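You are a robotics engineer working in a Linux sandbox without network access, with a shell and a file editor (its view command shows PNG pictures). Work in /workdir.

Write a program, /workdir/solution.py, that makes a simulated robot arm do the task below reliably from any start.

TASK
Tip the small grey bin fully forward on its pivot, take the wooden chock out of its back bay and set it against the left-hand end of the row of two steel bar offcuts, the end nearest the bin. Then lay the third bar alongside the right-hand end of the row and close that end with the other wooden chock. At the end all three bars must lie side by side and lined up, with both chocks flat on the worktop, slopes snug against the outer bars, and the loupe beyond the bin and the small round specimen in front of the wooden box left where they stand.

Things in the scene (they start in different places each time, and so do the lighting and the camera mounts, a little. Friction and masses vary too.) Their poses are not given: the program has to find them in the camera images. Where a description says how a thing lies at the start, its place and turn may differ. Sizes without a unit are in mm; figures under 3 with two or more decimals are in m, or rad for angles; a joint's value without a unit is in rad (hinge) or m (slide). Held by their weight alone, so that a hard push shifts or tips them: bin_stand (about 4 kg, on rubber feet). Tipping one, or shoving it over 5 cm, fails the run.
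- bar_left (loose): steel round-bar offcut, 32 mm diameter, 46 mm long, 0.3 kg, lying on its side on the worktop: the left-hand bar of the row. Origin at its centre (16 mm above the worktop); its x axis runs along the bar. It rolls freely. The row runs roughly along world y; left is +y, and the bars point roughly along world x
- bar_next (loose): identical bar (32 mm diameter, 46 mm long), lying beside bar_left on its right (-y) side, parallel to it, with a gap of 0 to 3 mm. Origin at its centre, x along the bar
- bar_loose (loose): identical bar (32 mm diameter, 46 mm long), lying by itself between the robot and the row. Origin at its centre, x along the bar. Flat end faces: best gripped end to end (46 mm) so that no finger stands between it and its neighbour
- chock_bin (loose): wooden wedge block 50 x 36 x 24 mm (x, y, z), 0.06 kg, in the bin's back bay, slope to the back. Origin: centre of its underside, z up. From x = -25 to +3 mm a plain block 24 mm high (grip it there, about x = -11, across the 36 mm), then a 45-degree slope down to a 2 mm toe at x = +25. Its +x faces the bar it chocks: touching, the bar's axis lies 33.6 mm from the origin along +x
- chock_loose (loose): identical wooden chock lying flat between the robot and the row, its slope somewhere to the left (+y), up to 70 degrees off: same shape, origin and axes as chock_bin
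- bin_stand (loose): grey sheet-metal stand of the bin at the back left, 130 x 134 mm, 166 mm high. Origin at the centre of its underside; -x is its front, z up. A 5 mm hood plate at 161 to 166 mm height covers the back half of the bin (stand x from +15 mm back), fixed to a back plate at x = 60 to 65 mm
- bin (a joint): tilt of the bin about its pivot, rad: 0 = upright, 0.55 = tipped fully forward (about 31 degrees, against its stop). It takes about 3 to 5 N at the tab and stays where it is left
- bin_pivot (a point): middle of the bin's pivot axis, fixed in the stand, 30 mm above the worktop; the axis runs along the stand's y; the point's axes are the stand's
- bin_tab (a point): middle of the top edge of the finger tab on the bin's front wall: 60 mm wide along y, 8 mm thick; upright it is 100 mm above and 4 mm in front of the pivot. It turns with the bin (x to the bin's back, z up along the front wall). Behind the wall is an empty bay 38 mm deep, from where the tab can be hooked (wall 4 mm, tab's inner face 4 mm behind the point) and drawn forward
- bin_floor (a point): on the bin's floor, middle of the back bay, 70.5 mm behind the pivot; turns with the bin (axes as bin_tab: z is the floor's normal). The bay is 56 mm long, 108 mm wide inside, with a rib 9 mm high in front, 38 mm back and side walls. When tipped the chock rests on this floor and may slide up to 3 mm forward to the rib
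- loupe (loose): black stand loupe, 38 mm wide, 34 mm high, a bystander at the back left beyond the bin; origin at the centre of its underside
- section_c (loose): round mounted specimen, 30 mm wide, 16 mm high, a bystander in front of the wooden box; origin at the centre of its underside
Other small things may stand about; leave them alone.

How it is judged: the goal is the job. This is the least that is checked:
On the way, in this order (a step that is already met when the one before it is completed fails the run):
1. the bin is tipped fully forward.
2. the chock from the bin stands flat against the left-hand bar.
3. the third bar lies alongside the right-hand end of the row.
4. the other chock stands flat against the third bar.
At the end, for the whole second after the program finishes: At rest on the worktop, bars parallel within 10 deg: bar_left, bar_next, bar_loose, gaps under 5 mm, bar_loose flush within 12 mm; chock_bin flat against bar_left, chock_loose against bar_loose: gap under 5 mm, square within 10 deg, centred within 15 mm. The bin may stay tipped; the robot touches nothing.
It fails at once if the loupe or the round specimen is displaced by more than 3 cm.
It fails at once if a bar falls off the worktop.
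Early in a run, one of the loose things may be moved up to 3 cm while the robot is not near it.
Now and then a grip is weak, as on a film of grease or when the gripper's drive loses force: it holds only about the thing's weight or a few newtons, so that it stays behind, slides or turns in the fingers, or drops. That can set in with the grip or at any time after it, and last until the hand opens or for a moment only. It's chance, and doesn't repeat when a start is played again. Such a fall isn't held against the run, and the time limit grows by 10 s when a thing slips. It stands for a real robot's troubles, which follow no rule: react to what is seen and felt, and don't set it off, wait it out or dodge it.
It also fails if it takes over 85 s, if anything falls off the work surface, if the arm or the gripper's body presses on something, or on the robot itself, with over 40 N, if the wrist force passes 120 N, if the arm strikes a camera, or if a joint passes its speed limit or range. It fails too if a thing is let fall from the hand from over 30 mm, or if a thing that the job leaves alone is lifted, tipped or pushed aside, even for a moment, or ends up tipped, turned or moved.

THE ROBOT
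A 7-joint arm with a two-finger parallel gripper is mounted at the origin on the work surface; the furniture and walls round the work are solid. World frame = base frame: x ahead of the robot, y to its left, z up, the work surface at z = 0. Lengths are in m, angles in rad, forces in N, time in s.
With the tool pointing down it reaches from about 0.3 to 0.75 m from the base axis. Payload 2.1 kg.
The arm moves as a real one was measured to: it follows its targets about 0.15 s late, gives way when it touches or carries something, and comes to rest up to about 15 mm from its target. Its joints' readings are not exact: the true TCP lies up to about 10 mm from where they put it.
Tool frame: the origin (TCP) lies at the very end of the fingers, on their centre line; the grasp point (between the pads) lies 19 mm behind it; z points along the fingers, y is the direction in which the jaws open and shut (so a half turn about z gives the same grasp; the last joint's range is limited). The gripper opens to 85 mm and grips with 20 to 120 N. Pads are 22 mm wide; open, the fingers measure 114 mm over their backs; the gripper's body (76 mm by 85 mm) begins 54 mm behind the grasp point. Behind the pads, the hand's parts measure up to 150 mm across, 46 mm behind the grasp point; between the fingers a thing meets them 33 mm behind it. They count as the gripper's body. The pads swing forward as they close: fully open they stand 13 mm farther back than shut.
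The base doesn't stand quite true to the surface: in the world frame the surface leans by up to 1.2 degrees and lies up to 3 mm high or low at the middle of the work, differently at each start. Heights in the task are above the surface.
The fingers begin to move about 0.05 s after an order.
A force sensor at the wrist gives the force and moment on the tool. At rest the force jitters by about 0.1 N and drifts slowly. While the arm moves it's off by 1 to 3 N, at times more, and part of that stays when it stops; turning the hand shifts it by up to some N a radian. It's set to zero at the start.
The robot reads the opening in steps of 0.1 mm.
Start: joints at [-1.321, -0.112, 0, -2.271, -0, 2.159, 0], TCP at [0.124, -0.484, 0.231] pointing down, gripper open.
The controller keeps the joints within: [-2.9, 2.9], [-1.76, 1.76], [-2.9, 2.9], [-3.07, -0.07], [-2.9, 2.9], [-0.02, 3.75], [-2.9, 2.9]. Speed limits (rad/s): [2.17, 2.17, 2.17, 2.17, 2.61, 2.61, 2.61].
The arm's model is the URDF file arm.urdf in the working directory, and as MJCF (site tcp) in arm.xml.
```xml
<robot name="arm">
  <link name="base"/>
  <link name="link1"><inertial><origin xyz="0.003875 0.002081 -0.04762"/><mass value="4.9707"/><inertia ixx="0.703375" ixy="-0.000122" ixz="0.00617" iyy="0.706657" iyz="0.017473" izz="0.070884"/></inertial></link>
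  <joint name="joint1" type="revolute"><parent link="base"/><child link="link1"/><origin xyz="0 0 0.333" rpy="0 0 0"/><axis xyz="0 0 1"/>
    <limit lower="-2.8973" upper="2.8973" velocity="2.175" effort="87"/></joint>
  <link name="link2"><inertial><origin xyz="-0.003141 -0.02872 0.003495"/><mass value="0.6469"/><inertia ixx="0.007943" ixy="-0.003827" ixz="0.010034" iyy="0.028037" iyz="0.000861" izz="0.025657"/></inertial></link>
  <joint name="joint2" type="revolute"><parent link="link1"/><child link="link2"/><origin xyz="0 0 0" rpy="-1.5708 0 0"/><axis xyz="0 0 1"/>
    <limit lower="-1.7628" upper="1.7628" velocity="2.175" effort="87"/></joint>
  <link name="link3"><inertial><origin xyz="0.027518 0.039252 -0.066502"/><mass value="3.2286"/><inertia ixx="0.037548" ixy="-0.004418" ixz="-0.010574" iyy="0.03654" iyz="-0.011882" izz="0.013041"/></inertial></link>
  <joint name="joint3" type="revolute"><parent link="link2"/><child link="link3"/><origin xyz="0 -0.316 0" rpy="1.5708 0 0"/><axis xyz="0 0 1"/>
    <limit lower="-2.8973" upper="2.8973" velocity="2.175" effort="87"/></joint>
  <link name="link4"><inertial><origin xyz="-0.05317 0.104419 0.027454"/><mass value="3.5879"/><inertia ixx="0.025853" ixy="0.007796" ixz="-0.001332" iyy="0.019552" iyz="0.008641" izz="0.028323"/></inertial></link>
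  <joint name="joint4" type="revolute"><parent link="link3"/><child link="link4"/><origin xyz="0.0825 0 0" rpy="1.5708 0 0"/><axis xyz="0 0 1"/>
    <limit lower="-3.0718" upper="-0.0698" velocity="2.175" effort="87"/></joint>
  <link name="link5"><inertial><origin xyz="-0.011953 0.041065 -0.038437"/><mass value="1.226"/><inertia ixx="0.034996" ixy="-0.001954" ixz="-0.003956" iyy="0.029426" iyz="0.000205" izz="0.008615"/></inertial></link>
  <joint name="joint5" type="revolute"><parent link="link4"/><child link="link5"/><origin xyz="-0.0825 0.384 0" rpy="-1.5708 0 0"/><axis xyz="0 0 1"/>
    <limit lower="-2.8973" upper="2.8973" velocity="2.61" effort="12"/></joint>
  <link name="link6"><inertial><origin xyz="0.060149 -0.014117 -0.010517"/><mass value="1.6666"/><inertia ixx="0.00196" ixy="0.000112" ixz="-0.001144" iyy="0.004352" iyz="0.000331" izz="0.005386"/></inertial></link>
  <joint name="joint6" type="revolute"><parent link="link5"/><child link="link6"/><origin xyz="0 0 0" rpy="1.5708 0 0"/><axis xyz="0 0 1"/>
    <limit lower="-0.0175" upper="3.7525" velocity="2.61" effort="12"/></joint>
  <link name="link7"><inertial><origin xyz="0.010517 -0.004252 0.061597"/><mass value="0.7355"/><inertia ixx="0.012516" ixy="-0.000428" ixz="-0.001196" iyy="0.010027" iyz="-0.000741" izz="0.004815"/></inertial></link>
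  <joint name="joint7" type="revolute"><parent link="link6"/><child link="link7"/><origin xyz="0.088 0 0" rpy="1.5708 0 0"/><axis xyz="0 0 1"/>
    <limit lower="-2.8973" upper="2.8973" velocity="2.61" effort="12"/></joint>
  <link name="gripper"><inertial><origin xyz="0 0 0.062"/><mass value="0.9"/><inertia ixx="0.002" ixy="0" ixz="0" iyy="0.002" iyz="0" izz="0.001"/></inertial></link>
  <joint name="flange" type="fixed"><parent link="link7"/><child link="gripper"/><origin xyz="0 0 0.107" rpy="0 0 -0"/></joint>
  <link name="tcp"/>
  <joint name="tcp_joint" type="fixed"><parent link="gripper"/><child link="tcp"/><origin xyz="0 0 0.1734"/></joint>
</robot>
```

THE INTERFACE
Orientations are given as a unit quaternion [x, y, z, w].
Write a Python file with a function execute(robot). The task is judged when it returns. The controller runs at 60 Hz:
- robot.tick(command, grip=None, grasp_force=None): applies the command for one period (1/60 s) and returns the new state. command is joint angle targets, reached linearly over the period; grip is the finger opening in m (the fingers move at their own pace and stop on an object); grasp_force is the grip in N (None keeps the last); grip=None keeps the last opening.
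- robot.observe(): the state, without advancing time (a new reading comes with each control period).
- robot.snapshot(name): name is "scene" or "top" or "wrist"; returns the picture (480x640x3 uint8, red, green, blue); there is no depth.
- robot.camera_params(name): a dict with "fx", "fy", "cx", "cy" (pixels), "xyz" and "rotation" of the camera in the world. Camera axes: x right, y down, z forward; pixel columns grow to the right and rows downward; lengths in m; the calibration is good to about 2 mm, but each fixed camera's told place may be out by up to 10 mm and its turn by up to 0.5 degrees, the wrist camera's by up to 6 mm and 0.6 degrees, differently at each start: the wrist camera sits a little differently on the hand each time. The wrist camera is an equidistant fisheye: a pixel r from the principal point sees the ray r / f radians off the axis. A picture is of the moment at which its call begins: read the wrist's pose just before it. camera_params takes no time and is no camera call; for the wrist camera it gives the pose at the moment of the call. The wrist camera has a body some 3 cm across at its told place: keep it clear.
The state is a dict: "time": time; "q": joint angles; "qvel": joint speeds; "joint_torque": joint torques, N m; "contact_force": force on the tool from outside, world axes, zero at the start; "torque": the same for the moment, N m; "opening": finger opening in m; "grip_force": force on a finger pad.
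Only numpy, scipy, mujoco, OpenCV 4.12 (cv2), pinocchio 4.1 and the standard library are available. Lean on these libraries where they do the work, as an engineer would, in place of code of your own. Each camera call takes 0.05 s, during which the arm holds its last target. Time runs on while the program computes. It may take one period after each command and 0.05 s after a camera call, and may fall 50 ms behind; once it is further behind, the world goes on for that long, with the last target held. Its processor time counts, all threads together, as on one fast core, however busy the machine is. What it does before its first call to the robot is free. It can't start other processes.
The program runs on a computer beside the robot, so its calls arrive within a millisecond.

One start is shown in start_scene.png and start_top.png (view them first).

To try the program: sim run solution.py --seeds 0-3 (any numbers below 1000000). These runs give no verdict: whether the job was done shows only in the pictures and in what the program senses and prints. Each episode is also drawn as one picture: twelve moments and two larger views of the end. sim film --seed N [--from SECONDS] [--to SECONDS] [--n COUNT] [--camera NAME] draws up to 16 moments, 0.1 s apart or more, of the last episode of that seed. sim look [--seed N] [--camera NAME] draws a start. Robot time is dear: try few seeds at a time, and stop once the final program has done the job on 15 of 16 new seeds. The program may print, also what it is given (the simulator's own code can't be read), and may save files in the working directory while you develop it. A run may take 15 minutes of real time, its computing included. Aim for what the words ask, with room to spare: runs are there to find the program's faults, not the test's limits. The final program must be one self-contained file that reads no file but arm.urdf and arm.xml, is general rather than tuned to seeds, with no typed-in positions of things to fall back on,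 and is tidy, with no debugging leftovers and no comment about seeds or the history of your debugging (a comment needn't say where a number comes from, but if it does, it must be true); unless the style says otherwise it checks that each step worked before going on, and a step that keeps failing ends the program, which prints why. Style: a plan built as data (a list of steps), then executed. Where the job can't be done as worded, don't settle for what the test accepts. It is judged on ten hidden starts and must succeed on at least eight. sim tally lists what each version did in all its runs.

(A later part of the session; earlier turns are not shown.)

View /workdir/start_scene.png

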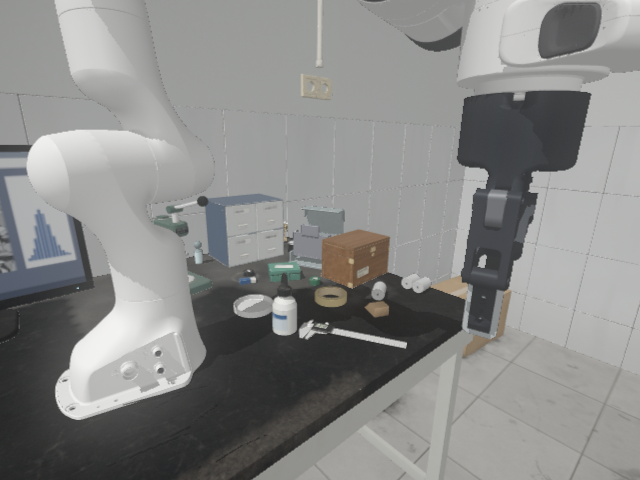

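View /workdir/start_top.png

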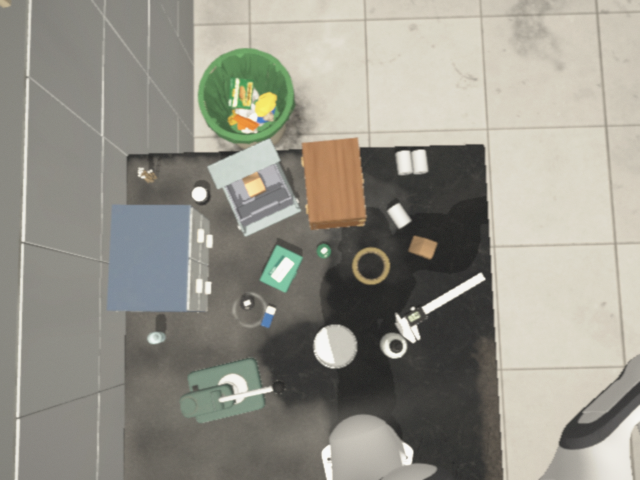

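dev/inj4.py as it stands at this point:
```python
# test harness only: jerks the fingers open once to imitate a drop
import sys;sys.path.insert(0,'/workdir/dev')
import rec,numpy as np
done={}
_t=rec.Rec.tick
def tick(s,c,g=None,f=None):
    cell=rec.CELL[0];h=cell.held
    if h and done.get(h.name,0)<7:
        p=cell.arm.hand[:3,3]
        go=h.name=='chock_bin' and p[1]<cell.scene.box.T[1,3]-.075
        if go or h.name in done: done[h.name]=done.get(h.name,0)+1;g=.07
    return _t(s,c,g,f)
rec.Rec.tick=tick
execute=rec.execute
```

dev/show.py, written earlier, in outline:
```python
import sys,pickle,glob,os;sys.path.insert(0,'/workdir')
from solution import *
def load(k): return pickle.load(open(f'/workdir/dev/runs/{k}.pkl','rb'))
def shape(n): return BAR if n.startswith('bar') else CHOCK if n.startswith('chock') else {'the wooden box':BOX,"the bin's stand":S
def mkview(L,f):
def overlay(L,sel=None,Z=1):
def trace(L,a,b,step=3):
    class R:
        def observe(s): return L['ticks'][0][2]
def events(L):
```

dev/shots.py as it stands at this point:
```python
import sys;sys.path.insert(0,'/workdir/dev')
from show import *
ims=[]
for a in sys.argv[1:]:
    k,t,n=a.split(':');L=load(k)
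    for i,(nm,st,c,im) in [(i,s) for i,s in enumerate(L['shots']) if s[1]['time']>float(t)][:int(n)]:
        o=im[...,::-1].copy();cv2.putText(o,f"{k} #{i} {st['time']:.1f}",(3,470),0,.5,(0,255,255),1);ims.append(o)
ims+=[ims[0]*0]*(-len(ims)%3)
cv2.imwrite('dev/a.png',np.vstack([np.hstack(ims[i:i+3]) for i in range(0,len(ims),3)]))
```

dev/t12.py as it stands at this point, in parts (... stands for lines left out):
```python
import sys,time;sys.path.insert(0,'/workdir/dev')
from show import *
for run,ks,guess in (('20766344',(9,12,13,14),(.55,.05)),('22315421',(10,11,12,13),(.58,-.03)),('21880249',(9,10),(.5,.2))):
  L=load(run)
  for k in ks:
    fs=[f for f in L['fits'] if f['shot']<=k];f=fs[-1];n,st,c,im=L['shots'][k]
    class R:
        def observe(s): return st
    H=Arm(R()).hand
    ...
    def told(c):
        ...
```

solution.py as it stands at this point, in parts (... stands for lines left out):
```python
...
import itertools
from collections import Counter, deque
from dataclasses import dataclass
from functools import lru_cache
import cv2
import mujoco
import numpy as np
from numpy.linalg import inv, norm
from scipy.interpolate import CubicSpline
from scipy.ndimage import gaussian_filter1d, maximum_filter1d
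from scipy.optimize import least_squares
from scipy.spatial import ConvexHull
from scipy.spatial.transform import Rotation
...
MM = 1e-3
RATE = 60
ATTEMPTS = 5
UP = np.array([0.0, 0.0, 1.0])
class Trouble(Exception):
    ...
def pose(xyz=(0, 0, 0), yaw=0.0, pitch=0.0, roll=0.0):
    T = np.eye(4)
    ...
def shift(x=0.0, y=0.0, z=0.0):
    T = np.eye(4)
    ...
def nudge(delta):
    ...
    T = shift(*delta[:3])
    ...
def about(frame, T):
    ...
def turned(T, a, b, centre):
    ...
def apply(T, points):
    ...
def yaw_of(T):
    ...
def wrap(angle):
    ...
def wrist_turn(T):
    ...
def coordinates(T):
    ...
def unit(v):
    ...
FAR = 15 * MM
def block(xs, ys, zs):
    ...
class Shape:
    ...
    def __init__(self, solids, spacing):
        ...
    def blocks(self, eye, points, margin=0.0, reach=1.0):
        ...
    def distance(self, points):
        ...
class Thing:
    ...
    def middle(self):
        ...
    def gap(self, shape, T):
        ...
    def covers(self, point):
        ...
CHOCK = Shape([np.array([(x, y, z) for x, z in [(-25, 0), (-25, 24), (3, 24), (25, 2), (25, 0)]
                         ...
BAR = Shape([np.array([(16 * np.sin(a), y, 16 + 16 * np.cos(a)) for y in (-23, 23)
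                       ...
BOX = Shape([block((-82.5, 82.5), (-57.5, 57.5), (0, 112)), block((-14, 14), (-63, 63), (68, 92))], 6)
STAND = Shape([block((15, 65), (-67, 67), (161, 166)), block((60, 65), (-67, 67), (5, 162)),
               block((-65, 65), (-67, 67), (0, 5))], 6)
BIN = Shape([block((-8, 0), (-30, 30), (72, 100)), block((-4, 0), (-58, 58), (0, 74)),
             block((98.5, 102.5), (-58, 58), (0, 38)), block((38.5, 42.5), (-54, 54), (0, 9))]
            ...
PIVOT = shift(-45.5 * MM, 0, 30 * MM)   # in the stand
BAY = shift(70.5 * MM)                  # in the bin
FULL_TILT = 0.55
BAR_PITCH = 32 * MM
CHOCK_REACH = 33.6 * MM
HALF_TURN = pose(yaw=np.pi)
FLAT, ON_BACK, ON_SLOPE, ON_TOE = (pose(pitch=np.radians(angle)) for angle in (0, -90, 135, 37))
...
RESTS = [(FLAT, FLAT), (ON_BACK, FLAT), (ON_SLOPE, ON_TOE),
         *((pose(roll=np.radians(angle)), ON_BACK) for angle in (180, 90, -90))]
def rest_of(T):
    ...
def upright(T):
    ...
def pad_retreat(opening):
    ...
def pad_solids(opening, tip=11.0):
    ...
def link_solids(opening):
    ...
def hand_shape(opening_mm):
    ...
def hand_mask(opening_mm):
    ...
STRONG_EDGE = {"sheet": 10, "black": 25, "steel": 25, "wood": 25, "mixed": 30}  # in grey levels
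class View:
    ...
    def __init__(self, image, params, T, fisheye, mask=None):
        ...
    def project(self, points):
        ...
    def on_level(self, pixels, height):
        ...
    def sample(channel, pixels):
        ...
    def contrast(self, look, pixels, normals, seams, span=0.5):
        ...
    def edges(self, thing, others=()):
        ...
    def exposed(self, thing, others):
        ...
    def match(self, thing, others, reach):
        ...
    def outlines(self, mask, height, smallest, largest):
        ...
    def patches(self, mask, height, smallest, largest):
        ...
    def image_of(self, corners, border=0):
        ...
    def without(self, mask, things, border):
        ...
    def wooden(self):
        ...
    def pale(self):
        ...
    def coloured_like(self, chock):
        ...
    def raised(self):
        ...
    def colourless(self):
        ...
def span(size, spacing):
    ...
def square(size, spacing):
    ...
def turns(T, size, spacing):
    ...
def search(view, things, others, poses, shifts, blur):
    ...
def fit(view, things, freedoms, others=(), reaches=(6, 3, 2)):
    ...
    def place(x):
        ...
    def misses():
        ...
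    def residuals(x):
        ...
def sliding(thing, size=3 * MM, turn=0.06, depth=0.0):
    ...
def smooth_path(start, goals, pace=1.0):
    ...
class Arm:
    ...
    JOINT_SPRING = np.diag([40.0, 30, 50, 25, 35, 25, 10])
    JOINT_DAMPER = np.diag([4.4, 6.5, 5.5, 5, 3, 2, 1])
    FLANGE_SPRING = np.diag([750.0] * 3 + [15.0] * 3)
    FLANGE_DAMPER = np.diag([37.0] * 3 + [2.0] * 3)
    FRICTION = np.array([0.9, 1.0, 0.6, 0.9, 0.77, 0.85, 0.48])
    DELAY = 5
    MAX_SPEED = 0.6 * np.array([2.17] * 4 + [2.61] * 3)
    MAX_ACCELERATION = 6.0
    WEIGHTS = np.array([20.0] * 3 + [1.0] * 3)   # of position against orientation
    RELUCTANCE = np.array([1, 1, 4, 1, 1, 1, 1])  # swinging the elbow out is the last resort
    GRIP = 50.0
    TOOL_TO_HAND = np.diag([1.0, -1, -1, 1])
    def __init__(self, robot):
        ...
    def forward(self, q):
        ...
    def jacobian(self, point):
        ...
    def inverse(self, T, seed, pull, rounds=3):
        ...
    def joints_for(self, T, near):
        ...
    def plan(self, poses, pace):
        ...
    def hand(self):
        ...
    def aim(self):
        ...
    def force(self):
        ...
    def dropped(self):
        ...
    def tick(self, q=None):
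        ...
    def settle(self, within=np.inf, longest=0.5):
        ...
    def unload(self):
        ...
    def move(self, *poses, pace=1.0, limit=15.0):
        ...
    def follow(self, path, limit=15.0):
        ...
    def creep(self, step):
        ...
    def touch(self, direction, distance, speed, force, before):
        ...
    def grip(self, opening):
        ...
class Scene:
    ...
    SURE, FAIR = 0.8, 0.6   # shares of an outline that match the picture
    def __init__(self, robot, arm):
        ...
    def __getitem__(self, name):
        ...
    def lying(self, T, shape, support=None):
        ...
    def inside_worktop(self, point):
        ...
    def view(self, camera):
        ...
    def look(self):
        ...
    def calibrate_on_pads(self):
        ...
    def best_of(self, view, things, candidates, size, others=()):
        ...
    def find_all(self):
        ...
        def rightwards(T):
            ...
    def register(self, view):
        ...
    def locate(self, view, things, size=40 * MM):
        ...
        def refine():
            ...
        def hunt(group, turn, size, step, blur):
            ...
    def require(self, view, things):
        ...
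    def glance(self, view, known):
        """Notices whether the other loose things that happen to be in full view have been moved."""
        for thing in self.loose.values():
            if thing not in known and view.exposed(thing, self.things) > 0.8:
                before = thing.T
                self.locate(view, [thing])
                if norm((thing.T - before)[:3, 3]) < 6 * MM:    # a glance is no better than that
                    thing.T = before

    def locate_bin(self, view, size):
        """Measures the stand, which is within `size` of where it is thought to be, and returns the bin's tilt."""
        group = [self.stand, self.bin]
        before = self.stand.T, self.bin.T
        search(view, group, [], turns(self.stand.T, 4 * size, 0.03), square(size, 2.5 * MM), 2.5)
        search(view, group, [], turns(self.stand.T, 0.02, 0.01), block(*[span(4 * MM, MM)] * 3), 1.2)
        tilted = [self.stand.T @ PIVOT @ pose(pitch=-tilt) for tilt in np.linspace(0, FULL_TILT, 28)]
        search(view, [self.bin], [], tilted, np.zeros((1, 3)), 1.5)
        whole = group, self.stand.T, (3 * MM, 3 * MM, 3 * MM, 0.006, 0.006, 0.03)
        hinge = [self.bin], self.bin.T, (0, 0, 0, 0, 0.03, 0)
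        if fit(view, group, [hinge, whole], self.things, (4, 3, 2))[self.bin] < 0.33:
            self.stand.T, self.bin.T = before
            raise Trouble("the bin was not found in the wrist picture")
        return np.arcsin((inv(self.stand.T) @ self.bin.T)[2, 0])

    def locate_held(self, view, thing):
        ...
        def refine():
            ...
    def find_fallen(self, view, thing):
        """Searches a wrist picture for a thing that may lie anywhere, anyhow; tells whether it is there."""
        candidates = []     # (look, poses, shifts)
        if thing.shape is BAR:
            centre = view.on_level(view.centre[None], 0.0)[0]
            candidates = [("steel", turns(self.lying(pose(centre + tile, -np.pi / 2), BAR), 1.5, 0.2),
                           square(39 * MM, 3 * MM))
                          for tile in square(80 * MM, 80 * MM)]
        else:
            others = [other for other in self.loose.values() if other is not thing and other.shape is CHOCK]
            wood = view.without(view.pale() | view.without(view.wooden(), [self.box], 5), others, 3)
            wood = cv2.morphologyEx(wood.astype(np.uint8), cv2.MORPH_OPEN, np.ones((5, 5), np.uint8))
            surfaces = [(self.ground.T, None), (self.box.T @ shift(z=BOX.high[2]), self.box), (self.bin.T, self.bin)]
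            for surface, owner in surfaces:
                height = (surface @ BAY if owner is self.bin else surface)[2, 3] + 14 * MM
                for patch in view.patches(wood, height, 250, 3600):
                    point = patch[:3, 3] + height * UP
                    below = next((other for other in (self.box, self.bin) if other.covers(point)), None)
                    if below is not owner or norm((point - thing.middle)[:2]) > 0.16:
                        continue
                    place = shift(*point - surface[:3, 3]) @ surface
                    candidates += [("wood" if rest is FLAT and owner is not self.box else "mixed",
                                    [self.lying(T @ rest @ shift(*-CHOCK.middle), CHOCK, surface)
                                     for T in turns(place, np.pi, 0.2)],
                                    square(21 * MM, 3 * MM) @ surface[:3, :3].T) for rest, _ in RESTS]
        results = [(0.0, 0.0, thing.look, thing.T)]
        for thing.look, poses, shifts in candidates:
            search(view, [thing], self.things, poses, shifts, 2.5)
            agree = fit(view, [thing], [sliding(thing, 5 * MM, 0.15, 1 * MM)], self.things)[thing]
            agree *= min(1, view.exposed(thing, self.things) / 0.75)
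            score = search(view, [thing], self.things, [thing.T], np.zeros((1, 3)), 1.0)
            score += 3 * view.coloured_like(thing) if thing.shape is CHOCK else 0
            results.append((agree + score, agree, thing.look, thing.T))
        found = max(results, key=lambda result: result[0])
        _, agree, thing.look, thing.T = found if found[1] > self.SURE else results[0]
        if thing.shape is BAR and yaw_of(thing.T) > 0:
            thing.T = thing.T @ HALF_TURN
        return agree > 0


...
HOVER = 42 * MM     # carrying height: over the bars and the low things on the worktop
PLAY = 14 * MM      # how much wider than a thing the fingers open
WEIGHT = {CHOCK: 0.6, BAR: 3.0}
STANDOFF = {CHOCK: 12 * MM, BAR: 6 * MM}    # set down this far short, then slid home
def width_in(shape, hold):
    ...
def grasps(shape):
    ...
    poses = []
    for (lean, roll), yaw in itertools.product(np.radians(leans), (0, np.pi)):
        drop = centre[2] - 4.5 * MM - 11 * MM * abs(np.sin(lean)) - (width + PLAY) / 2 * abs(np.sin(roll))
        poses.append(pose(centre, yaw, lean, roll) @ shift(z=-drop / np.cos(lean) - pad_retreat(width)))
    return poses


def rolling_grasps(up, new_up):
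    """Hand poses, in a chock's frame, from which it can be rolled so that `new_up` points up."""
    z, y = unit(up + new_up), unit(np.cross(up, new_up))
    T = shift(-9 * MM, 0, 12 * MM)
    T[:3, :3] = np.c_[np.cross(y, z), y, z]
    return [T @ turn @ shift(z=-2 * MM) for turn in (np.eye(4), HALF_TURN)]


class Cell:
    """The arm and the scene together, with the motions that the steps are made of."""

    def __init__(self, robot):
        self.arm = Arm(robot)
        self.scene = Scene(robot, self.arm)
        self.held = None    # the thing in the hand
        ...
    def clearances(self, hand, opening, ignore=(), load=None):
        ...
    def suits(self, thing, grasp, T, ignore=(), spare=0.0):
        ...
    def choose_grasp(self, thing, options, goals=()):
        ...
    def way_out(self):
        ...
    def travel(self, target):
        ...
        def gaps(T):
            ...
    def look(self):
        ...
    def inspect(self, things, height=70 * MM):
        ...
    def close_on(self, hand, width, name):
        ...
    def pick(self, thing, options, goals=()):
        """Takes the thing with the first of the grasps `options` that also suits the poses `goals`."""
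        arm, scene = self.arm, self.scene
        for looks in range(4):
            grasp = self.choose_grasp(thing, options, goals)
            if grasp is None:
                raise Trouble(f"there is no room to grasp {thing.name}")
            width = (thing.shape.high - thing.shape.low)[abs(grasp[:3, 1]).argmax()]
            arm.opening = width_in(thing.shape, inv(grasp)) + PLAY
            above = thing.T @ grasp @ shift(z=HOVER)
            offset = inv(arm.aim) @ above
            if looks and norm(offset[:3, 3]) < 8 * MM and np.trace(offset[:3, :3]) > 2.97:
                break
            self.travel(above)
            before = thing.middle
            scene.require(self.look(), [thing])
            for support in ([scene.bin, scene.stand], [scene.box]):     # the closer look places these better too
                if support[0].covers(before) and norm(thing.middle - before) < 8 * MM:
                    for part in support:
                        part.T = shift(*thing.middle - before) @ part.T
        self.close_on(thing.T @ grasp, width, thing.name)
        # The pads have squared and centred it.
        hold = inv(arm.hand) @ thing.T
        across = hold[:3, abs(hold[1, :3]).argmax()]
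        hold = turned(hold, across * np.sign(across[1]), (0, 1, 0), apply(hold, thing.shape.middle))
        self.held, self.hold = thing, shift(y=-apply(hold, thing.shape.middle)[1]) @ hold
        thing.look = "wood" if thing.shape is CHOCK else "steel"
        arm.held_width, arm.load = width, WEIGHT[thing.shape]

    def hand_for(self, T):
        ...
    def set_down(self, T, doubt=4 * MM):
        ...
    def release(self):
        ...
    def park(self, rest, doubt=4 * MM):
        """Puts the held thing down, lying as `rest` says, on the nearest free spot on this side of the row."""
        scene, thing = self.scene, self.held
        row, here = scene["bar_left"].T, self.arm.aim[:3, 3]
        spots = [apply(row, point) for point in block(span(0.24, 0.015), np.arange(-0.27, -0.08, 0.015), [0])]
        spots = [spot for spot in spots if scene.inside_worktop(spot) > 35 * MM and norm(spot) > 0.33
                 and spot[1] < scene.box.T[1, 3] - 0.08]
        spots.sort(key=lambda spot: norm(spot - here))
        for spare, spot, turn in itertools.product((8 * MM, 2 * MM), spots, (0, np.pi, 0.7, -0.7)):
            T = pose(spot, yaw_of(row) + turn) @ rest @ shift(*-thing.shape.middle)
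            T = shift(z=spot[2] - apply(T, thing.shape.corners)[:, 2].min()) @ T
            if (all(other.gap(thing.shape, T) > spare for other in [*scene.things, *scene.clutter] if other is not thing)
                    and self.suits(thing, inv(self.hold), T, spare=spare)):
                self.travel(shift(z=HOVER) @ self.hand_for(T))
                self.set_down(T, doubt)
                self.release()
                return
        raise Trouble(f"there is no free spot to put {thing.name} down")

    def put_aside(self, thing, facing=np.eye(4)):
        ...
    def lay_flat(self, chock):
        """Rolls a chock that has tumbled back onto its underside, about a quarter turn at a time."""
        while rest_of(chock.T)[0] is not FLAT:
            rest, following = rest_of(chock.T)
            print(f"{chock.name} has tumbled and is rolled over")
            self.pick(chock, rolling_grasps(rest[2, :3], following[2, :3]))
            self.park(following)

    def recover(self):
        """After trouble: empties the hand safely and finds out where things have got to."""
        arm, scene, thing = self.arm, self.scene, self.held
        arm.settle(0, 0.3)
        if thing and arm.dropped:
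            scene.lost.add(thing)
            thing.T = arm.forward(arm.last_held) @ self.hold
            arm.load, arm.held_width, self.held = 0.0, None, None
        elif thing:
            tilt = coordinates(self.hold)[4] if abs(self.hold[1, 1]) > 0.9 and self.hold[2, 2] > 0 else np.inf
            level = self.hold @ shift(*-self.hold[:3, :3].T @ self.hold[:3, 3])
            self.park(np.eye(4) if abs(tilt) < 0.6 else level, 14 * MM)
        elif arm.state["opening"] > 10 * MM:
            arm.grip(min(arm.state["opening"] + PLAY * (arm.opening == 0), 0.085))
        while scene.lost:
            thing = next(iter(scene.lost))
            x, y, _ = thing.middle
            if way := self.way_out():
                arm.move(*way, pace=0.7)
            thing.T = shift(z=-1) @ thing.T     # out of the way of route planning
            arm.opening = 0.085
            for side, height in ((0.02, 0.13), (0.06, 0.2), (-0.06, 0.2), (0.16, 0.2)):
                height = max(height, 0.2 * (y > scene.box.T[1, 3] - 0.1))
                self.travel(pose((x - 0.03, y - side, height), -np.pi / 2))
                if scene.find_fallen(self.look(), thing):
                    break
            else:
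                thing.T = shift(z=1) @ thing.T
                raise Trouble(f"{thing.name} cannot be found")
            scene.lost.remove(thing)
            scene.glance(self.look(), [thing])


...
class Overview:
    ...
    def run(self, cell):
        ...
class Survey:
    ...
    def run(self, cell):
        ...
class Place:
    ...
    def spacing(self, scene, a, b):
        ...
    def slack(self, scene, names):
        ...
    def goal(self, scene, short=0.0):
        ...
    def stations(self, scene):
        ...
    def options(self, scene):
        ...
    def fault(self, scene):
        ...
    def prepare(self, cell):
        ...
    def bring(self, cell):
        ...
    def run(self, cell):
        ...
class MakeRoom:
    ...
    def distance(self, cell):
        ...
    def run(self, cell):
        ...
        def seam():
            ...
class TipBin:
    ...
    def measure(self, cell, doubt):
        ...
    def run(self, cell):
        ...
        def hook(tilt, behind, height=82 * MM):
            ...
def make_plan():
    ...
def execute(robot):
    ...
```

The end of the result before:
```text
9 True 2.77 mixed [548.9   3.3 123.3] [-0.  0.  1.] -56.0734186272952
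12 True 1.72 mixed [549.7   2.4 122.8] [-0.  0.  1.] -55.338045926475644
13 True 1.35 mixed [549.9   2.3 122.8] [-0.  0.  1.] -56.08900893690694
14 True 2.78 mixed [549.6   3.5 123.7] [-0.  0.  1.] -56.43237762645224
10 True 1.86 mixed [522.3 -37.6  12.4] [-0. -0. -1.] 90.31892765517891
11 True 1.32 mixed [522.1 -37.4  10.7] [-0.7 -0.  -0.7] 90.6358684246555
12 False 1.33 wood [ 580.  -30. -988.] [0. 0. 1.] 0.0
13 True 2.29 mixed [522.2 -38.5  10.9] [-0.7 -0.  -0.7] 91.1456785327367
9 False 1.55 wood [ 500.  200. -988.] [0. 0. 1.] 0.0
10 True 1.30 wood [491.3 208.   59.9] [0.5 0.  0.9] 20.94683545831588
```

```bash
cd /workdir && sed 's/^for run,ks/import solution as S\n_f=S.fit\ndef f2(v,th,*a,**k):\n    r=_f(v,th,*a,**k);t=th[0]\n    if r[t]>.6: print("    ",np.round(t.T[2,:3],1),f"{r[t]:.2f} {v.exposed(t,sc.things):.2f} col {v.coloured_like(t):.2f}")\n    return r\nS.fit=f2\nfor run,ks/' dev/t12.py > dev/t13.py; python3 dev/t13.py
```

```text
     [-0.  0.  1.] 0.97 0.39 col 1.00
     [-0.  0. -1.] 0.80 0.15 col 0.20
     [-0.  1.  0.] 0.80 0.16 col 1.00
     [-0.  0.  1.] 0.98 1.00 col 1.00
     [1. 0. 0.] 0.61 1.00 col 0.90
     [-0. -0. -1.] 0.75 1.00 col 0.37
     [-0. -1. -0.] 0.68 1.00 col 0.52
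9 True 2.34 mixed [548.9   3.3 123.3] [-0.  0.  1.] -56.0734186272952
     [-0.  0.  1.] 0.95 1.00 col 1.00
     [-0. -0. -1.] 0.67 1.00 col 0.08
12 True 1.51 mixed [549.7   2.4 122.8] [-0.  0.  1.] -55.338045926475644
     [-0.  0.  1.] 0.91 1.00 col 1.00
     [ 1.  0. -0.] 0.61 1.00 col 1.00
     [-0.7 -0.  -0.7] 0.63 1.00 col 0.31
     [-0. -0. -1.] 0.67 1.00 col 0.05
13 True 1.26 mixed [549.9   2.3 122.8] [-0.  0.  1.] -56.08900893690694
     [ 1.  0. -0.] 0.65 1.00 col 0.91
     [-0.  1. -0.] 0.72 1.00 col 0.93
     [-0. -1. -0.] 0.63 1.00 col 0.69
     [-0.  0.  1.] 0.98 1.00 col 1.00
     [1. 0. 0.] 0.61 1.00 col 0.92
     [-0.  0. -1.] 0.70 1.00 col 0.30
     [-0.  1.  0.] 0.66 1.00 col 0.89
     [-0. -1. -0.] 0.67 1.00 col 0.73
14 True 2.41 mixed [549.6   3.5 123.7] [-0.  0.  1.] -56.43237762645224
     [ 1. -0. -0.] 0.63 1.00 col 0.45
     [-0.7  0.  -0.7] 0.63 0.83 col 0.34
     [-0. -0. -1.] 0.91 0.78 col 0.64
10 True 1.17 mixed [522.3 -37.6  12.4] [-0. -0. -1.] 90.31892765517891
     [-0.7 -0.  -0.7] 0.97 0.95 col 0.99
     [-0. -0. -1.] 0.89 1.00 col 0.68
11 True 1.63 mixed [522.1 -37.4  10.7] [-0.7 -0.  -0.7] 90.6358684246555
12 False 1.24 wood [ 580.  -30. -988.] [0. 0. 1.] 0.0
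     [1. 0. 0.] 0.63 1.00 col 0.42
     [-0.7 -0.  -0.7] 0.99 1.00 col 0.98
     [-0. -0. -1.] 0.89 1.00 col 0.53
     [ 0.  0. -1.] 0.60 1.00 col 0.79
13 True 2.01 mixed [522.2 -38.5  10.9] [-0.7 -0.  -0.7] 91.1456785327367
     [0.5 0.  0.9] 0.70 0.95 col 0.93
     [ 0.9  0.  -0.5] 0.64 0.95 col 0.51
     [-0.3 -0.1 -1. ] 0.62 0.84 col 0.21
     [-0.5  0.  -0.9] 0.72 0.95 col 0.20
9 False 1.23 wood [ 500.  200. -988.] [0. 0. 1.] 0.0
     [0.5 0.  0.9] 0.82 0.95 col 0.96
     [ 0.9 -0.  -0.5] 0.68 0.95 col 0.48
     [-0.3 -0.  -1. ] 0.68 0.95 col 0.21
     [-0.5  0.  -0.9] 0.78 0.95 col 0.15
10 True 1.30 wood [491.3 208.   59.9] [0.5 0.  0.9] 20.94683545831588
```

```bash
cd /workdir && python3 - <<'E'
s=open('solution.py').read()
def rep(a,b,n=1):
    global s
    assert s.count(a)==n,(s.count(a),a)
    s=s.replace(a,b)
rep('''            score = search(view, [thing], self.things, [thing.T], np.zeros((1, 3)), 1.0)
            score += 3 * view.coloured_like(thing) if thing.shape is CHOCK else 0
''','''            if thing.shape is CHOCK:
                agree *= min(1, view.coloured_like(thing) / 0.9)
            score = search(view, [thing], self.things, [thing.T], np.zeros((1, 3)), 1.0)
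''')
open('solution.py','w').write(s)
E
python3 dev/t12.py | cut -c1-70; sim run dev/inj4.py --seeds 8
```

```text
9 True 3.14 mixed [548.9   3.3 123.3] [-0.  0.  1.] -56.0734186272952
12 True 1.70 mixed [549.7   2.4 122.8] [-0.  0.  1.] -55.3380459264756
13 True 1.48 mixed [549.9   2.3 122.8] [-0.  0.  1.] -56.0890089369069
14 True 3.23 mixed [549.6   3.5 123.7] [-0.  0.  1.] -56.4323776264522
10 False 1.54 wood [ 580.  -30. -988.] [0. 0. 1.] 0.0
11 True 1.42 mixed [522.1 -37.4  10.7] [-0.7 -0.  -0.7] 90.63586842465
12 False 1.64 wood [ 580.  -30. -988.] [0. 0. 1.] 0.0
13 True 2.77 mixed [522.2 -38.5  10.9] [-0.7 -0.  -0.7] 91.14567853273
9 False 1.41 wood [ 500.  200. -988.] [0. 0. 1.] 0.0
10 True 1.39 wood [491.3 208.   59.9] [0.5 0.  0.9] 20.94683545831588
seed 8: ran (32.68 s, 2.43 s of it while the program computed)
  peaks (forces smoothed over 0.04 s; joint_speed as a share of its limit): {'wrist_N': 12.55, 'joint_speed': 0.59}
  printed:
    bar_loose is put aside first
    26.1 s, trying to set the bin's chock against the left-hand bar: the load slipped out of the fingers
    chock_bin has tumbled and is rolled over
    29.8 s, trying to set the bin's chock against the left-hand bar: there is no room to grasp chock_bin
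    chock_bin has tumbled and is rolled over
    30.4 s, trying to set the bin's chock against the left-hand bar: there is no room to grasp chock_bin
    chock_bin has tumbled and is rolled over
    30.9 s, trying to set the bin's chock against the left-hand bar: there is no room to grasp chock_bin
    chock_bin has tumbled and is rolled over
    31.4 s, trying to set the bin's chock against the left-hand bar: there is no room to grasp chock_bin
    Stopped: could not set the bin's chock against the left-hand bar in 5 attempts.
    final bar_left:(0.0,0.0,-0) bar_next:(22.4,1.2,-0) bar_loose:(-59.9,-89.9,-0) chock_bin:(-105.1,-23.8,174) chock_loose:(63.8,-103.0,142) tilt [0.015, 0.543] rot [-0.5  1.3  0.4] fix [-2.   1.7 -1. ]
    /workdir/dev/runs/22714452.pkl
seed 8 drawn, picture: /workdir/pics/film_20_8.png
1 run
```

```bash
cd /workdir && python3 dev/show.py 22714452 f | tail -9 | cut -c1-200; cat > dev/t14.py <<'E'
import sys,time;sys.path.insert(0,'/workdir/dev')
from show import *
L=load('22714452');P={}
for f in L['fits']: P.update(f['poses'])
P['chock_bin']=L['fits'][-1]['poses']['chock_bin'];T=P['chock_bin'];print(T.round(2))
r,n=rest_of(T)
for g in rolling_grasps(r[2,:3],n[2,:3]):
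    H=T@g;print(wrist_turn(H),H[2,2],{k:round(Thing(k,shape(k),X).gap(hand_shape(50),H)*1e3,1) for k,X in P.items() if shape(k)})
E
python3 dev/t14.py; python3 dev/show.py 22714452 o 1 10 11 12
```

View /workdir/dev/a.png

```text
11 hock_bin [389.3  13.4  20.3] [-75.9   0.1 -91. ] 0.54|
12 bar_left [ 558.6 -131.9   -0.2] [-85.6  -0.1  -1. ] 0.21|
12 bar_left [ 559.4 -138.2   -0.3] [-85.5  -0.1  -1. ] 0.24|
12 bar_left [ 542.4 -155.9    0.2] [-85.2  -0.1  -1. ] 0.32|
12 bar_next [ 562.8 -164.3   -0.4] [-84.8  -0.   -1. ] 0.38|
12 bar_next [ 560.6 -154.    -0.7] [-85.1  -0.1  -1. ] 0.77|
12 bar_next [ 560.7 -154.1   -1. ] [-85.2  -0.1  -1. ] 0.77|
12 ar_loose [462.9 -80.5   0.8] [-85.2  -0.1  -1. ] 0.98|
12 ck_loose [ 462.1 -202.5    2.4] [57.1  0.6  0.7] 1.00|
[[ 0.   1.  -0.   0.5]
 [ 0.7 -0.  -0.7 -0. ]
 [-0.7 -0.  -0.7  0. ]
 [ 0.   0.   0.   1. ]]
-1.531666123217873 0.658010178694615 {'the wooden box': 15.0, 'bar_left': np.float64(4.3), 'bar_next': 15.0, 'bar_loose': np.float64(-1.4), 'chock_loose': 15.0, "the bin's stand": 15.0, 'the bin': 15.0, 'chock_bin': np.float64(7.3)}
1.6099265303719204 0.658010178694615 {'the wooden box': 15.0, 'bar_left': np.float64(4.3), 'bar_next': 15.0, 'bar_loose': np.float64(-1.4), 'chock_loose': 15.0, "the bin's stand": 15.0, 'the bin': 15.0, 'chock_bin': np.float64(7.3)}
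```

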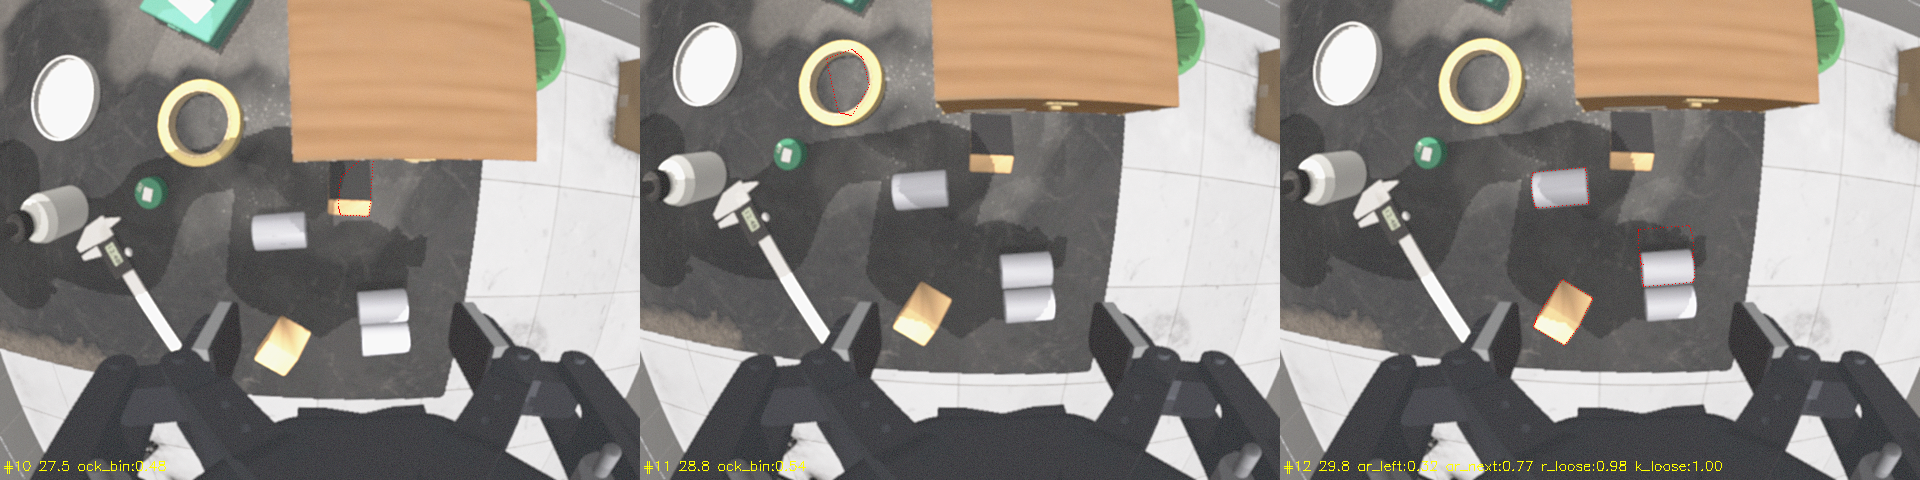

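```bash
cd /workdir && python3 - <<'E'
s=open('solution.py').read()
a=s.index('        for thing in self.loose.values():\n            if thing not in known');b=s.index('    def locate_bin')
s=s[:a]+'''        for group in [self.pair, *([thing] for thing in self.loose.values() if thing not in self.pair)]:
            if all(thing not in known and view.exposed(thing, self.things) > 0.7 for thing in group):
                before = [thing.T for thing in group]
                self.locate(view, group)
                for thing, T in zip(group, before):
                    if norm((thing.T - T)[:3, 3]) < 6 * MM:     # a glance is no better than that
                        thing.T = T

'''+s[b:]
open('solution.py','w').write(s)
E
sim run dev/inj4.py --seeds 3,6
```

```text
seed 3: ran (24.38 s, 1.87 s of it while the program computed)
  peaks (forces smoothed over 0.04 s; joint_speed as a share of its limit): {'wrist_N': 12.19, 'joint_speed': 0.61}
  printed:
    19.5 s, trying to set the bin's chock against the left-hand bar: the load slipped out of the fingers
    chock_bin is put aside first
    21.2 s, trying to set the bin's chock against the left-hand bar: there is no room to grasp chock_bin
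    chock_bin is put aside first
    21.9 s, trying to set the bin's chock against the left-hand bar: there is no room to grasp chock_bin
    chock_bin is put aside first
    22.4 s, trying to set the bin's chock against the left-hand bar: there is no room to grasp chock_bin
    chock_bin is put aside first
    23.0 s, trying to set the bin's chock against the left-hand bar: there is no room to grasp chock_bin
    Stopped: could not set the bin's chock against the left-hand bar in 5 attempts.
    final bar_left:(0.0,0.0,-0) bar_next:(33.8,-2.3,-1) bar_loose:(32.0,-158.1,-16) chock_bin:(-37.6,-21.6,-62) chock_loose:(-64.3,-88.1,150) tilt [0.017, 0.566] rot [-0.   1.5 -0.1] fix [-0.2 -0.3 -2.1]
    /workdir/dev/runs/22857026.pkl
seed 6: ran (39.05 s, 2.03 s of it while the program computed)
  peaks (forces smoothed over 0.04 s; joint_speed as a share of its limit): {'wrist_N': 12.24, 'joint_speed': 0.6}
  printed:
    18.0 s, trying to set the bin's chock against the left-hand bar: the load slipped out of the fingers
    22.4 s, trying to set the bin's chock against the left-hand bar: chock_bin cannot be found
    27.4 s, trying to set the bin's chock against the left-hand bar: chock_bin cannot be found
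    32.4 s, trying to set the bin's chock against the left-hand bar: chock_bin cannot be found
    37.3 s, trying to set the bin's chock against the left-hand bar: chock_bin cannot be found
    Stopped: could not set the bin's chock against the left-hand bar in 5 attempts.
    final bar_left:(0.0,0.0,0) bar_next:(34.2,-2.7,-0) bar_loose:(114.2,-144.7,-3) chock_bin:(-59.1,-22.3,37) chock_loose:(-86.6,-153.2,-177) tilt [-0.016, 0.53] rot [-0.   1.5 -0.3] fix [-0.9 -2.  -4. ]
    /workdir/dev/runs/22928003.pkl
seed 3 drawn, picture: /workdir/pics/film_22_3.png
seed 6 drawn, picture: /workdir/pics/film_22_6.png
2 run
```

```bash
cd /workdir && python3 dev/shots.py 22857026:19.5:2 22928003:18:4;python3 dev/show.py 22928003 f | awk '$1>=9 && $1<13 && $NF+0>0.6' | cut -c1-200; python3 dev/show.py 22857026 f | tail -9 | cut -c1-200
```

View /workdir/dev/a.png

```text
12 hock_bin [711.1  -6.8  26.8] [-42.6 -89.3  57.1] 0.73|
12 hock_bin [682.8  13.1  21.3] [   5.2   45.5 -179.3] 0.70|
12 hock_bin [684.   14.5  20.3] [-76.2   0.6  89.6] 0.62|
9 hock_bin [ 532.8 -114.    16.9] [-147.5   45.1  179.3] 0.66|
9 hock_bin [ 540.5 -110.6   21.6] [  27.7   -0.  -179.5] 0.68|
9 hock_bin [ 533.1 -115.8   15.8] [157.2  -0.3  89.7] 0.54|
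9 hock_bin [534.1 -97.8  16.1] [-161.8   -0.   -90.5] 0.59|
10 bar_left [ 561.9 -149.5   -0.8] [-89.1   0.4  -0.2] 0.79| bar_next [ 559.8 -183.7   -1.1] [-90.6   0.4  -0.2] 0.82|
10 bar_left [ 562.1 -150.    -1.6] [-88.8   0.4  -0.2] 0.72| bar_next [ 560.  -184.1   -1.9] [-90.8   0.4  -0.2] 0.82|
10 bar_left [ 562.1 -149.9   -1.6] [-88.7   0.4  -0.2] 0.74| bar_next [ 560.  -184.2   -1.8] [-90.8   0.4  -0.2] 0.80|
10 bar_left [ 562.2 -150.    -1.6] [-88.8   0.4  -0.2] 0.74| bar_next [ 560.  -184.2   -1.9] [-90.9   0.4  -0.2] 0.78|
10 ck_loose [474.7 -81.9  -1. ] [60.3 -0.3  0.4] 1.00|
```

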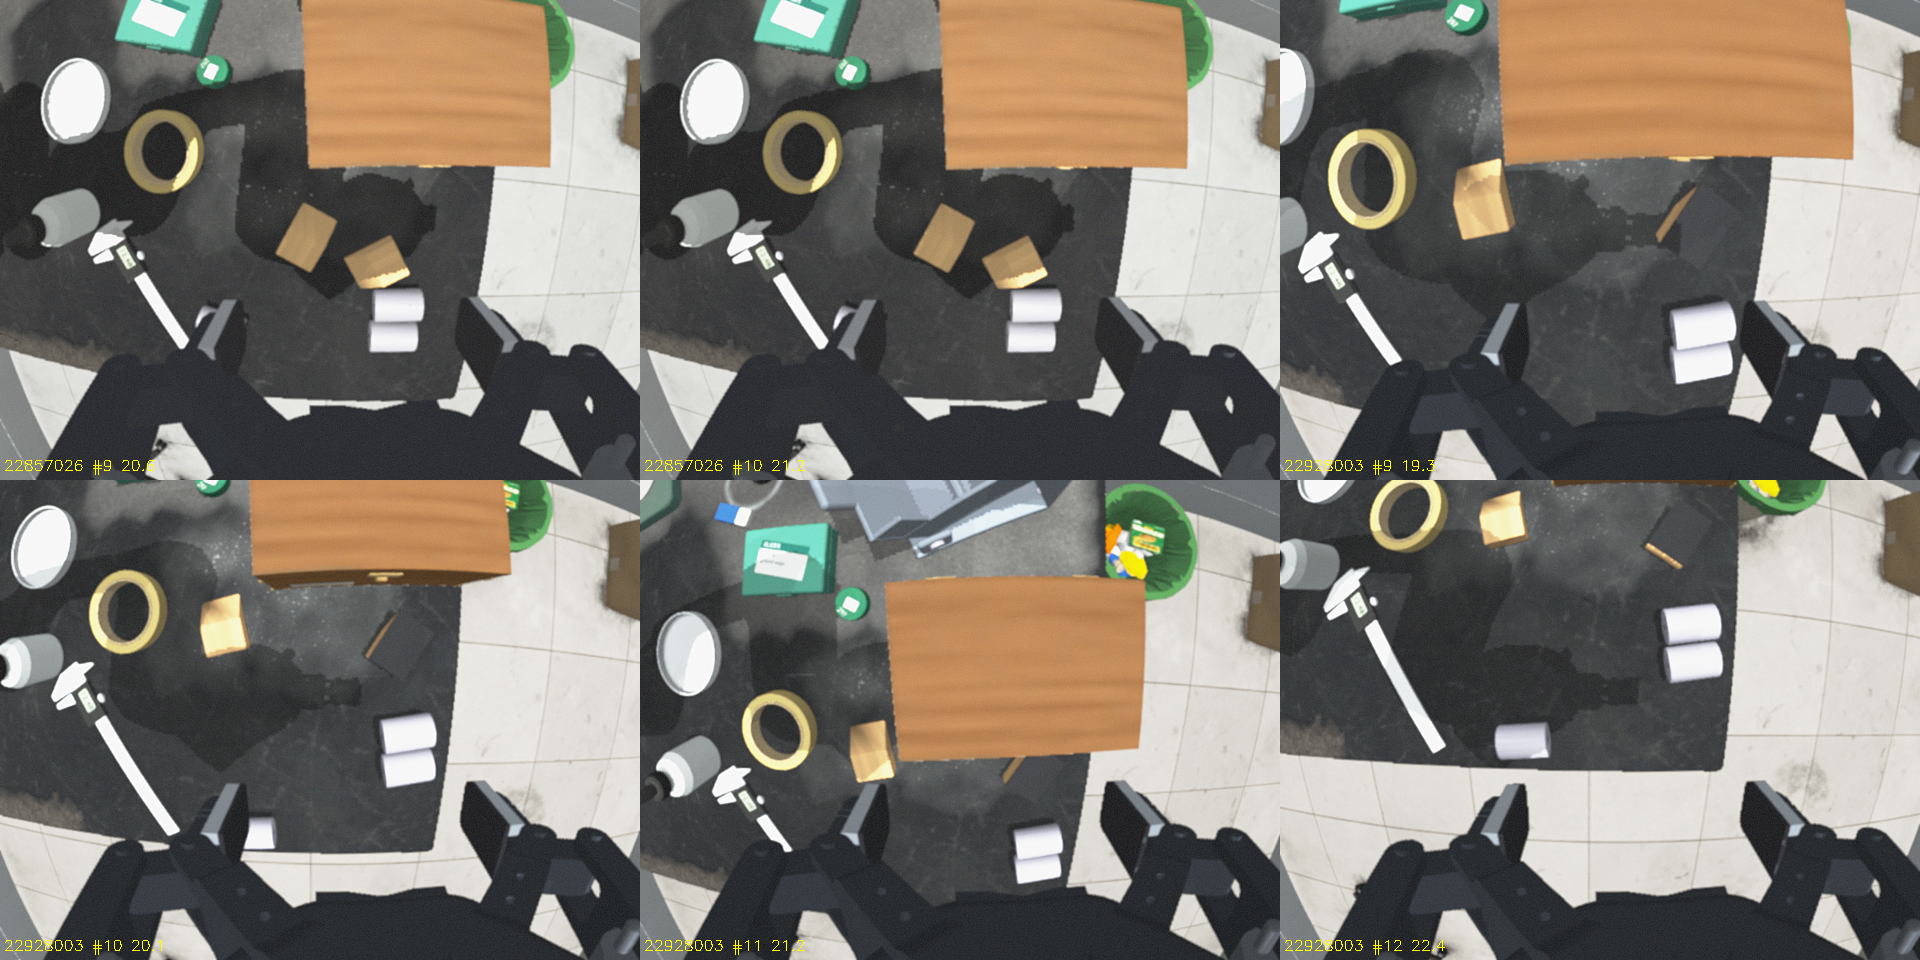

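```bash
cd /workdir && cat > dev/t14.py <<'E'
import sys,time;sys.path.insert(0,'/workdir/dev')
from show import *
L=load('22857026');P={}
for f in L['fits']: P.update(f['poses'])
T=P['chock_bin']
for g in grasps(CHOCK)[:26:4]:
  for op in (50,42):
    H=T@g;print(op,np.degrees(coordinates(g)[3:]),{k:round(float(Thing(k,shape(k),X).gap(hand_shape(op),H))*1e3,1) for k,X in P.items() if k in('bar_left','chock_loose','the wooden box')})
E
python3 dev/t14.py
sed -i 's/view.patches(wood, height, 250, 3600)/view.patches(wood, height, 120, 3600)/; s/cv2.MORPH_OPEN, np.ones((5, 5), np.uint8))\n            surfaces/X/' solution.py
python3 - <<'E'
s=open('solution.py').read()
s=s.replace("wood.astype(np.uint8), cv2.MORPH_OPEN, np.ones((5, 5)","wood.astype(np.uint8), cv2.MORPH_OPEN, np.ones((3, 3)")
open('solution.py','w').write(s)
E
sed -i "s/^for run,ks,guess in (/for run,ks,guess in (('22928003',(9,10,11,12),(.57,-.06)),/" dev/t12.py dev/t13.py; python3 dev/t13.py | head -20; python3 dev/t12.py | cut -c1-70
```

```text
50 [0. 0. 0.] {'the wooden box': 15.0, 'bar_left': -9.1, 'chock_loose': 15.0}
42 [0. 0. 0.] {'the wooden box': 15.0, 'bar_left': -8.1, 'chock_loose': 15.0}
50 [ 0. -6.  0.] {'the wooden box': 15.0, 'bar_left': -7.5, 'chock_loose': 15.0}
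42 [ 0. -6.  0.] {'the wooden box': 15.0, 'bar_left': -6.4, 'chock_loose': 15.0}
50 [  0. -10.   0.] {'the wooden box': 15.0, 'bar_left': -7.8, 'chock_loose': 15.0}
42 [  0. -10.   0.] {'the wooden box': 15.0, 'bar_left': -5.2, 'chock_loose': 15.0}
50 [  0. -14.   0.] {'the wooden box': 13.5, 'bar_left': -7.8, 'chock_loose': 15.0}
42 [  0. -14.   0.] {'the wooden box': 13.5, 'bar_left': -4.3, 'chock_loose': 15.0}
50 [  0. -20.   0.] {'the wooden box': 9.1, 'bar_left': -7.3, 'chock_loose': 15.0}
42 [  0. -20.   0.] {'the wooden box': 9.1, 'bar_left': -4.1, 'chock_loose': 15.0}
50 [  0. -27.   0.] {'the wooden box': 4.5, 'bar_left': -7.9, 'chock_loose': 15.0}
42 [  0. -27.   0.] {'the wooden box': 4.5, 'bar_left': -4.5, 'chock_loose': 15.0}
50 [  0. -35.   0.] {'the wooden box': -0.4, 'bar_left': -7.6, 'chock_loose': 15.0}
42 [  0. -35.   0.] {'the wooden box': -0.4, 'bar_left': -4.4, 'chock_loose': 15.0}
9 False 1.39 wood [ 570.  -60. -988.] [0. 0. 1.] 0.0
     [ 0. -0. -1.] 0.89 1.00 col 0.98
10 True 1.70 mixed [594.  -60.   11.5] [ 0. -0. -1.] 57.87342878792936
11 False 1.68 wood [ 570.  -60. -988.] [0. 0. 1.] 0.0
     [ 1.  0. -0.] 0.63 1.00 col 0.15
     [-0.7  0.  -0.7] 0.85 0.98 col 0.72
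     [ 0. -0. -1.] 0.93 0.97 col 0.99
     [ 1. -0.  0.] 0.79 1.00 col 0.48
     [-0.7 -0.  -0.7] 0.67 0.66 col 0.43
     [-0.  0. -1.] 0.82 0.45 col 0.18
     [-0.  1.  0.] 0.61 0.63 col 0.80
     [ 0. -1. -0.] 0.62 1.00 col 0.18
12 True 3.00 mixed [595.3 -59.7  11.2] [ 0. -0. -1.] 57.304897520834146
     [-0.  0.  1.] 0.94 0.39 col 1.00
     [-0.7 -0.  -0.7] 0.72 0.23 col 0.44
     [ 0. -0. -1.] 0.73 0.13 col 0.17
     [ 0.  1. -0.] 0.80 0.13 col 0.52
     [-0.  0.  1.] 0.75 0.35 col 0.99
     [-0.7  0.  -0.7] 0.66 1.00 col 0.79
     [-0.  1.  0.] 0.65 1.00 col 0.36
9 False 1.12 wood [ 570.  -60. -988.] [0. 0. 1.] 0.0
10 True 1.24 mixed [594.  -60.   11.5] [ 0. -0. -1.] 57.87342878792936
11 False 1.14 wood [ 570.  -60. -988.] [0. 0. 1.] 0.0
12 True 1.98 mixed [595.3 -59.7  11.2] [ 0. -0. -1.] 57.30489752083414
9 True 3.34 mixed [548.9   3.3 123.3] [-0.  0.  1.] -56.05281852914646
12 True 1.22 mixed [549.7   2.4 122.8] [-0.  0.  1.] -55.3786665422724
13 True 2.26 mixed [549.9   2.2 122.8] [-0.  0.  1.] -56.2000048383239
14 True 1.19 mixed [549.6   3.5 123.7] [-0.  0.  1.] -56.4323773075125
10 False 1.13 wood [ 580.  -30. -988.] [0. 0. 1.] 0.0
11 True 1.30 mixed [522.1 -37.4  10.7] [-0.7 -0.  -0.7] 90.63586842465
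12 False 2.42 wood [ 580.  -30. -988.] [0. 0. 1.] 0.0
13 True 2.18 mixed [522.2 -38.4  10.9] [-0.7 -0.  -0.7] 91.10826549639
9 False 1.24 wood [ 500.  200. -988.] [0. 0. 1.] 0.0
10 True 1.19 wood [491.3 208.   59.9] [0.5 0.  0.9] 20.960267247470124
```

```bash
cd /workdir && sim run dev/inj4.py --seeds 6
```

```text
seed 6: ran (27.61 s, 3.21 s of it while the program computed)
  peaks (forces smoothed over 0.04 s; joint_speed as a share of its limit): {'wrist_N': 12.94, 'joint_speed': 0.6}
  printed:
    18.0 s, trying to set the bin's chock against the left-hand bar: the load slipped out of the fingers
    chock_bin has tumbled and is rolled over
    24.7 s, trying to set the bin's chock against the left-hand bar: there is no room to grasp chock_bin
    chock_bin has tumbled and is rolled over
    25.4 s, trying to set the bin's chock against the left-hand bar: there is no room to grasp chock_bin
    chock_bin has tumbled and is rolled over
    25.8 s, trying to set the bin's chock against the left-hand bar: there is no room to grasp chock_bin
    chock_bin has tumbled and is rolled over
    26.3 s, trying to set the bin's chock against the left-hand bar: there is no room to grasp chock_bin
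    Stopped: could not set the bin's chock against the left-hand bar in 5 attempts.
    final bar_left:(0.0,0.0,0) bar_next:(32.4,-2.2,-0) bar_loose:(83.6,-163.8,-5) chock_bin:(-94.5,10.2,101) chock_loose:(-122.9,-150.5,-178) tilt [-0.016, 0.528] rot [-0.   1.5 -0.3] fix [-0.9 -2.  -4. ]
    /workdir/dev/runs/23145814.pkl
seed 6 drawn, picture: /workdir/pics/film_23_6.png
1 run
```

```bash
cd /workdir && python3 - <<'E'
s=open('solution.py').read()
def rep(a,b,n=1):
    global s
    assert s.count(a)==n,(s.count(a),a)
    s=s.replace(a,b)
a=s.index('def rolling_grasps');b=s.index('class Cell')
s=s[:a]+'''def rolling_grasps(rest, lean=1.0):
    """Hand poses in the frame of a tumbled chock, leaning halfway to its next rest, or upright for no `lean`."""
    up, next_up = (T[2, :3] for T in rest_of(rest))
    z, y = unit(up + lean * next_up), unit(np.cross(up, next_up))
    T = shift(-9 * MM, 0, 12 * MM)
    T[:3, :3] = np.c_[np.cross(y, z), y, z]
    return [T @ turn @ shift(z=-2 * MM) for turn in (FLAT, HALF_TURN)]


'''+s[b:]
rep('''        while rest_of(chock.T)[0] is not FLAT:
            rest, following = rest_of(chock.T)
            print(f"{chock.name} has tumbled and is rolled over")
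            self.pick(chock, rolling_grasps(rest[2, :3], following[2, :3]))
            self.park(following)
''','''        while rest_of(chock.T)[0] is not FLAT:
            rest, following = rest_of(chock.T)
            roomy = self.choose_grasp(chock, rolling_grasps(rest)) is not None
            print(f"{chock.name} has tumbled and is {'rolled over' if roomy else 'moved into the open'}")
            self.pick(chock, rolling_grasps(rest, lean=roomy))
            self.park(following if roomy else rest)
''')
rep('''        for spare, spot, turn in itertools.product((8 * MM, 2 * MM), spots, (0, np.pi, 0.7, -0.7)):
''','''        again = grasps(thing.shape)[:2] if rest_of(rest)[0] is FLAT else rolling_grasps(rest)
        others = [other for other in [*scene.things, *scene.clutter] if other is not thing]
        for spare, spot, turn in itertools.product((8 * MM, 2 * MM), spots, (0, np.pi, 0.7, -0.7)):
''')
rep('''            if (all(other.gap(thing.shape, T) > spare for other in [*scene.things, *scene.clutter] if other is not thing)
                    and self.suits(thing, inv(self.hold), T, spare=spare)):''','''            if (all(other.gap(thing.shape, T) > spare for other in others)
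                    and self.suits(thing, inv(self.hold), T, spare=spare)
                    and any(self.suits(thing, grasp, T, spare=spare) for grasp in again)):''')
rep('''        thing.look = "wood" if thing.shape is CHOCK else "steel"
        arm.held_width''','''        if thing.shape is CHOCK and rest_of(thing.T)[0] is FLAT:
            thing.look = "wood"
        arm.held_width''')
rep('''        level = self.hold''','''        level = self.hold''')
open('solution.py','w').write(s)
E
sim run dev/inj4.py --seeds 6
```

```text
seed 6: ran (46.4 s, 9.53 s of it while the program computed)
  peaks (forces smoothed over 0.04 s; joint_speed as a share of its limit): {'wrist_N': 12.48, 'joint_speed': 0.6}
  printed:
    18.2 s, trying to set the bin's chock against the left-hand bar: the load slipped out of the fingers
    23.8 s, trying to set the bin's chock against the left-hand bar: chock_bin cannot be found
    30.1 s, trying to set the bin's chock against the left-hand bar: chock_bin cannot be found
    36.9 s, trying to set the bin's chock against the left-hand bar: chock_bin cannot be found
    44.3 s, trying to set the bin's chock against the left-hand bar: chock_bin cannot be found
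    Stopped: could not set the bin's chock against the left-hand bar in 5 attempts.
    final bar_left:(0.0,0.0,0) bar_next:(34.2,-2.7,-0) bar_loose:(114.2,-144.7,-3) chock_bin:(-59.1,-22.2,37) chock_loose:(-86.6,-153.1,-177) tilt [0.016, 0.531] rot [-0.   1.5 -0.3] fix [-0.9 -2.  -4. ]
    /workdir/dev/runs/23394937.pkl
seed 6 drawn, picture: /workdir/pics/film_24_6.png
1 run
```

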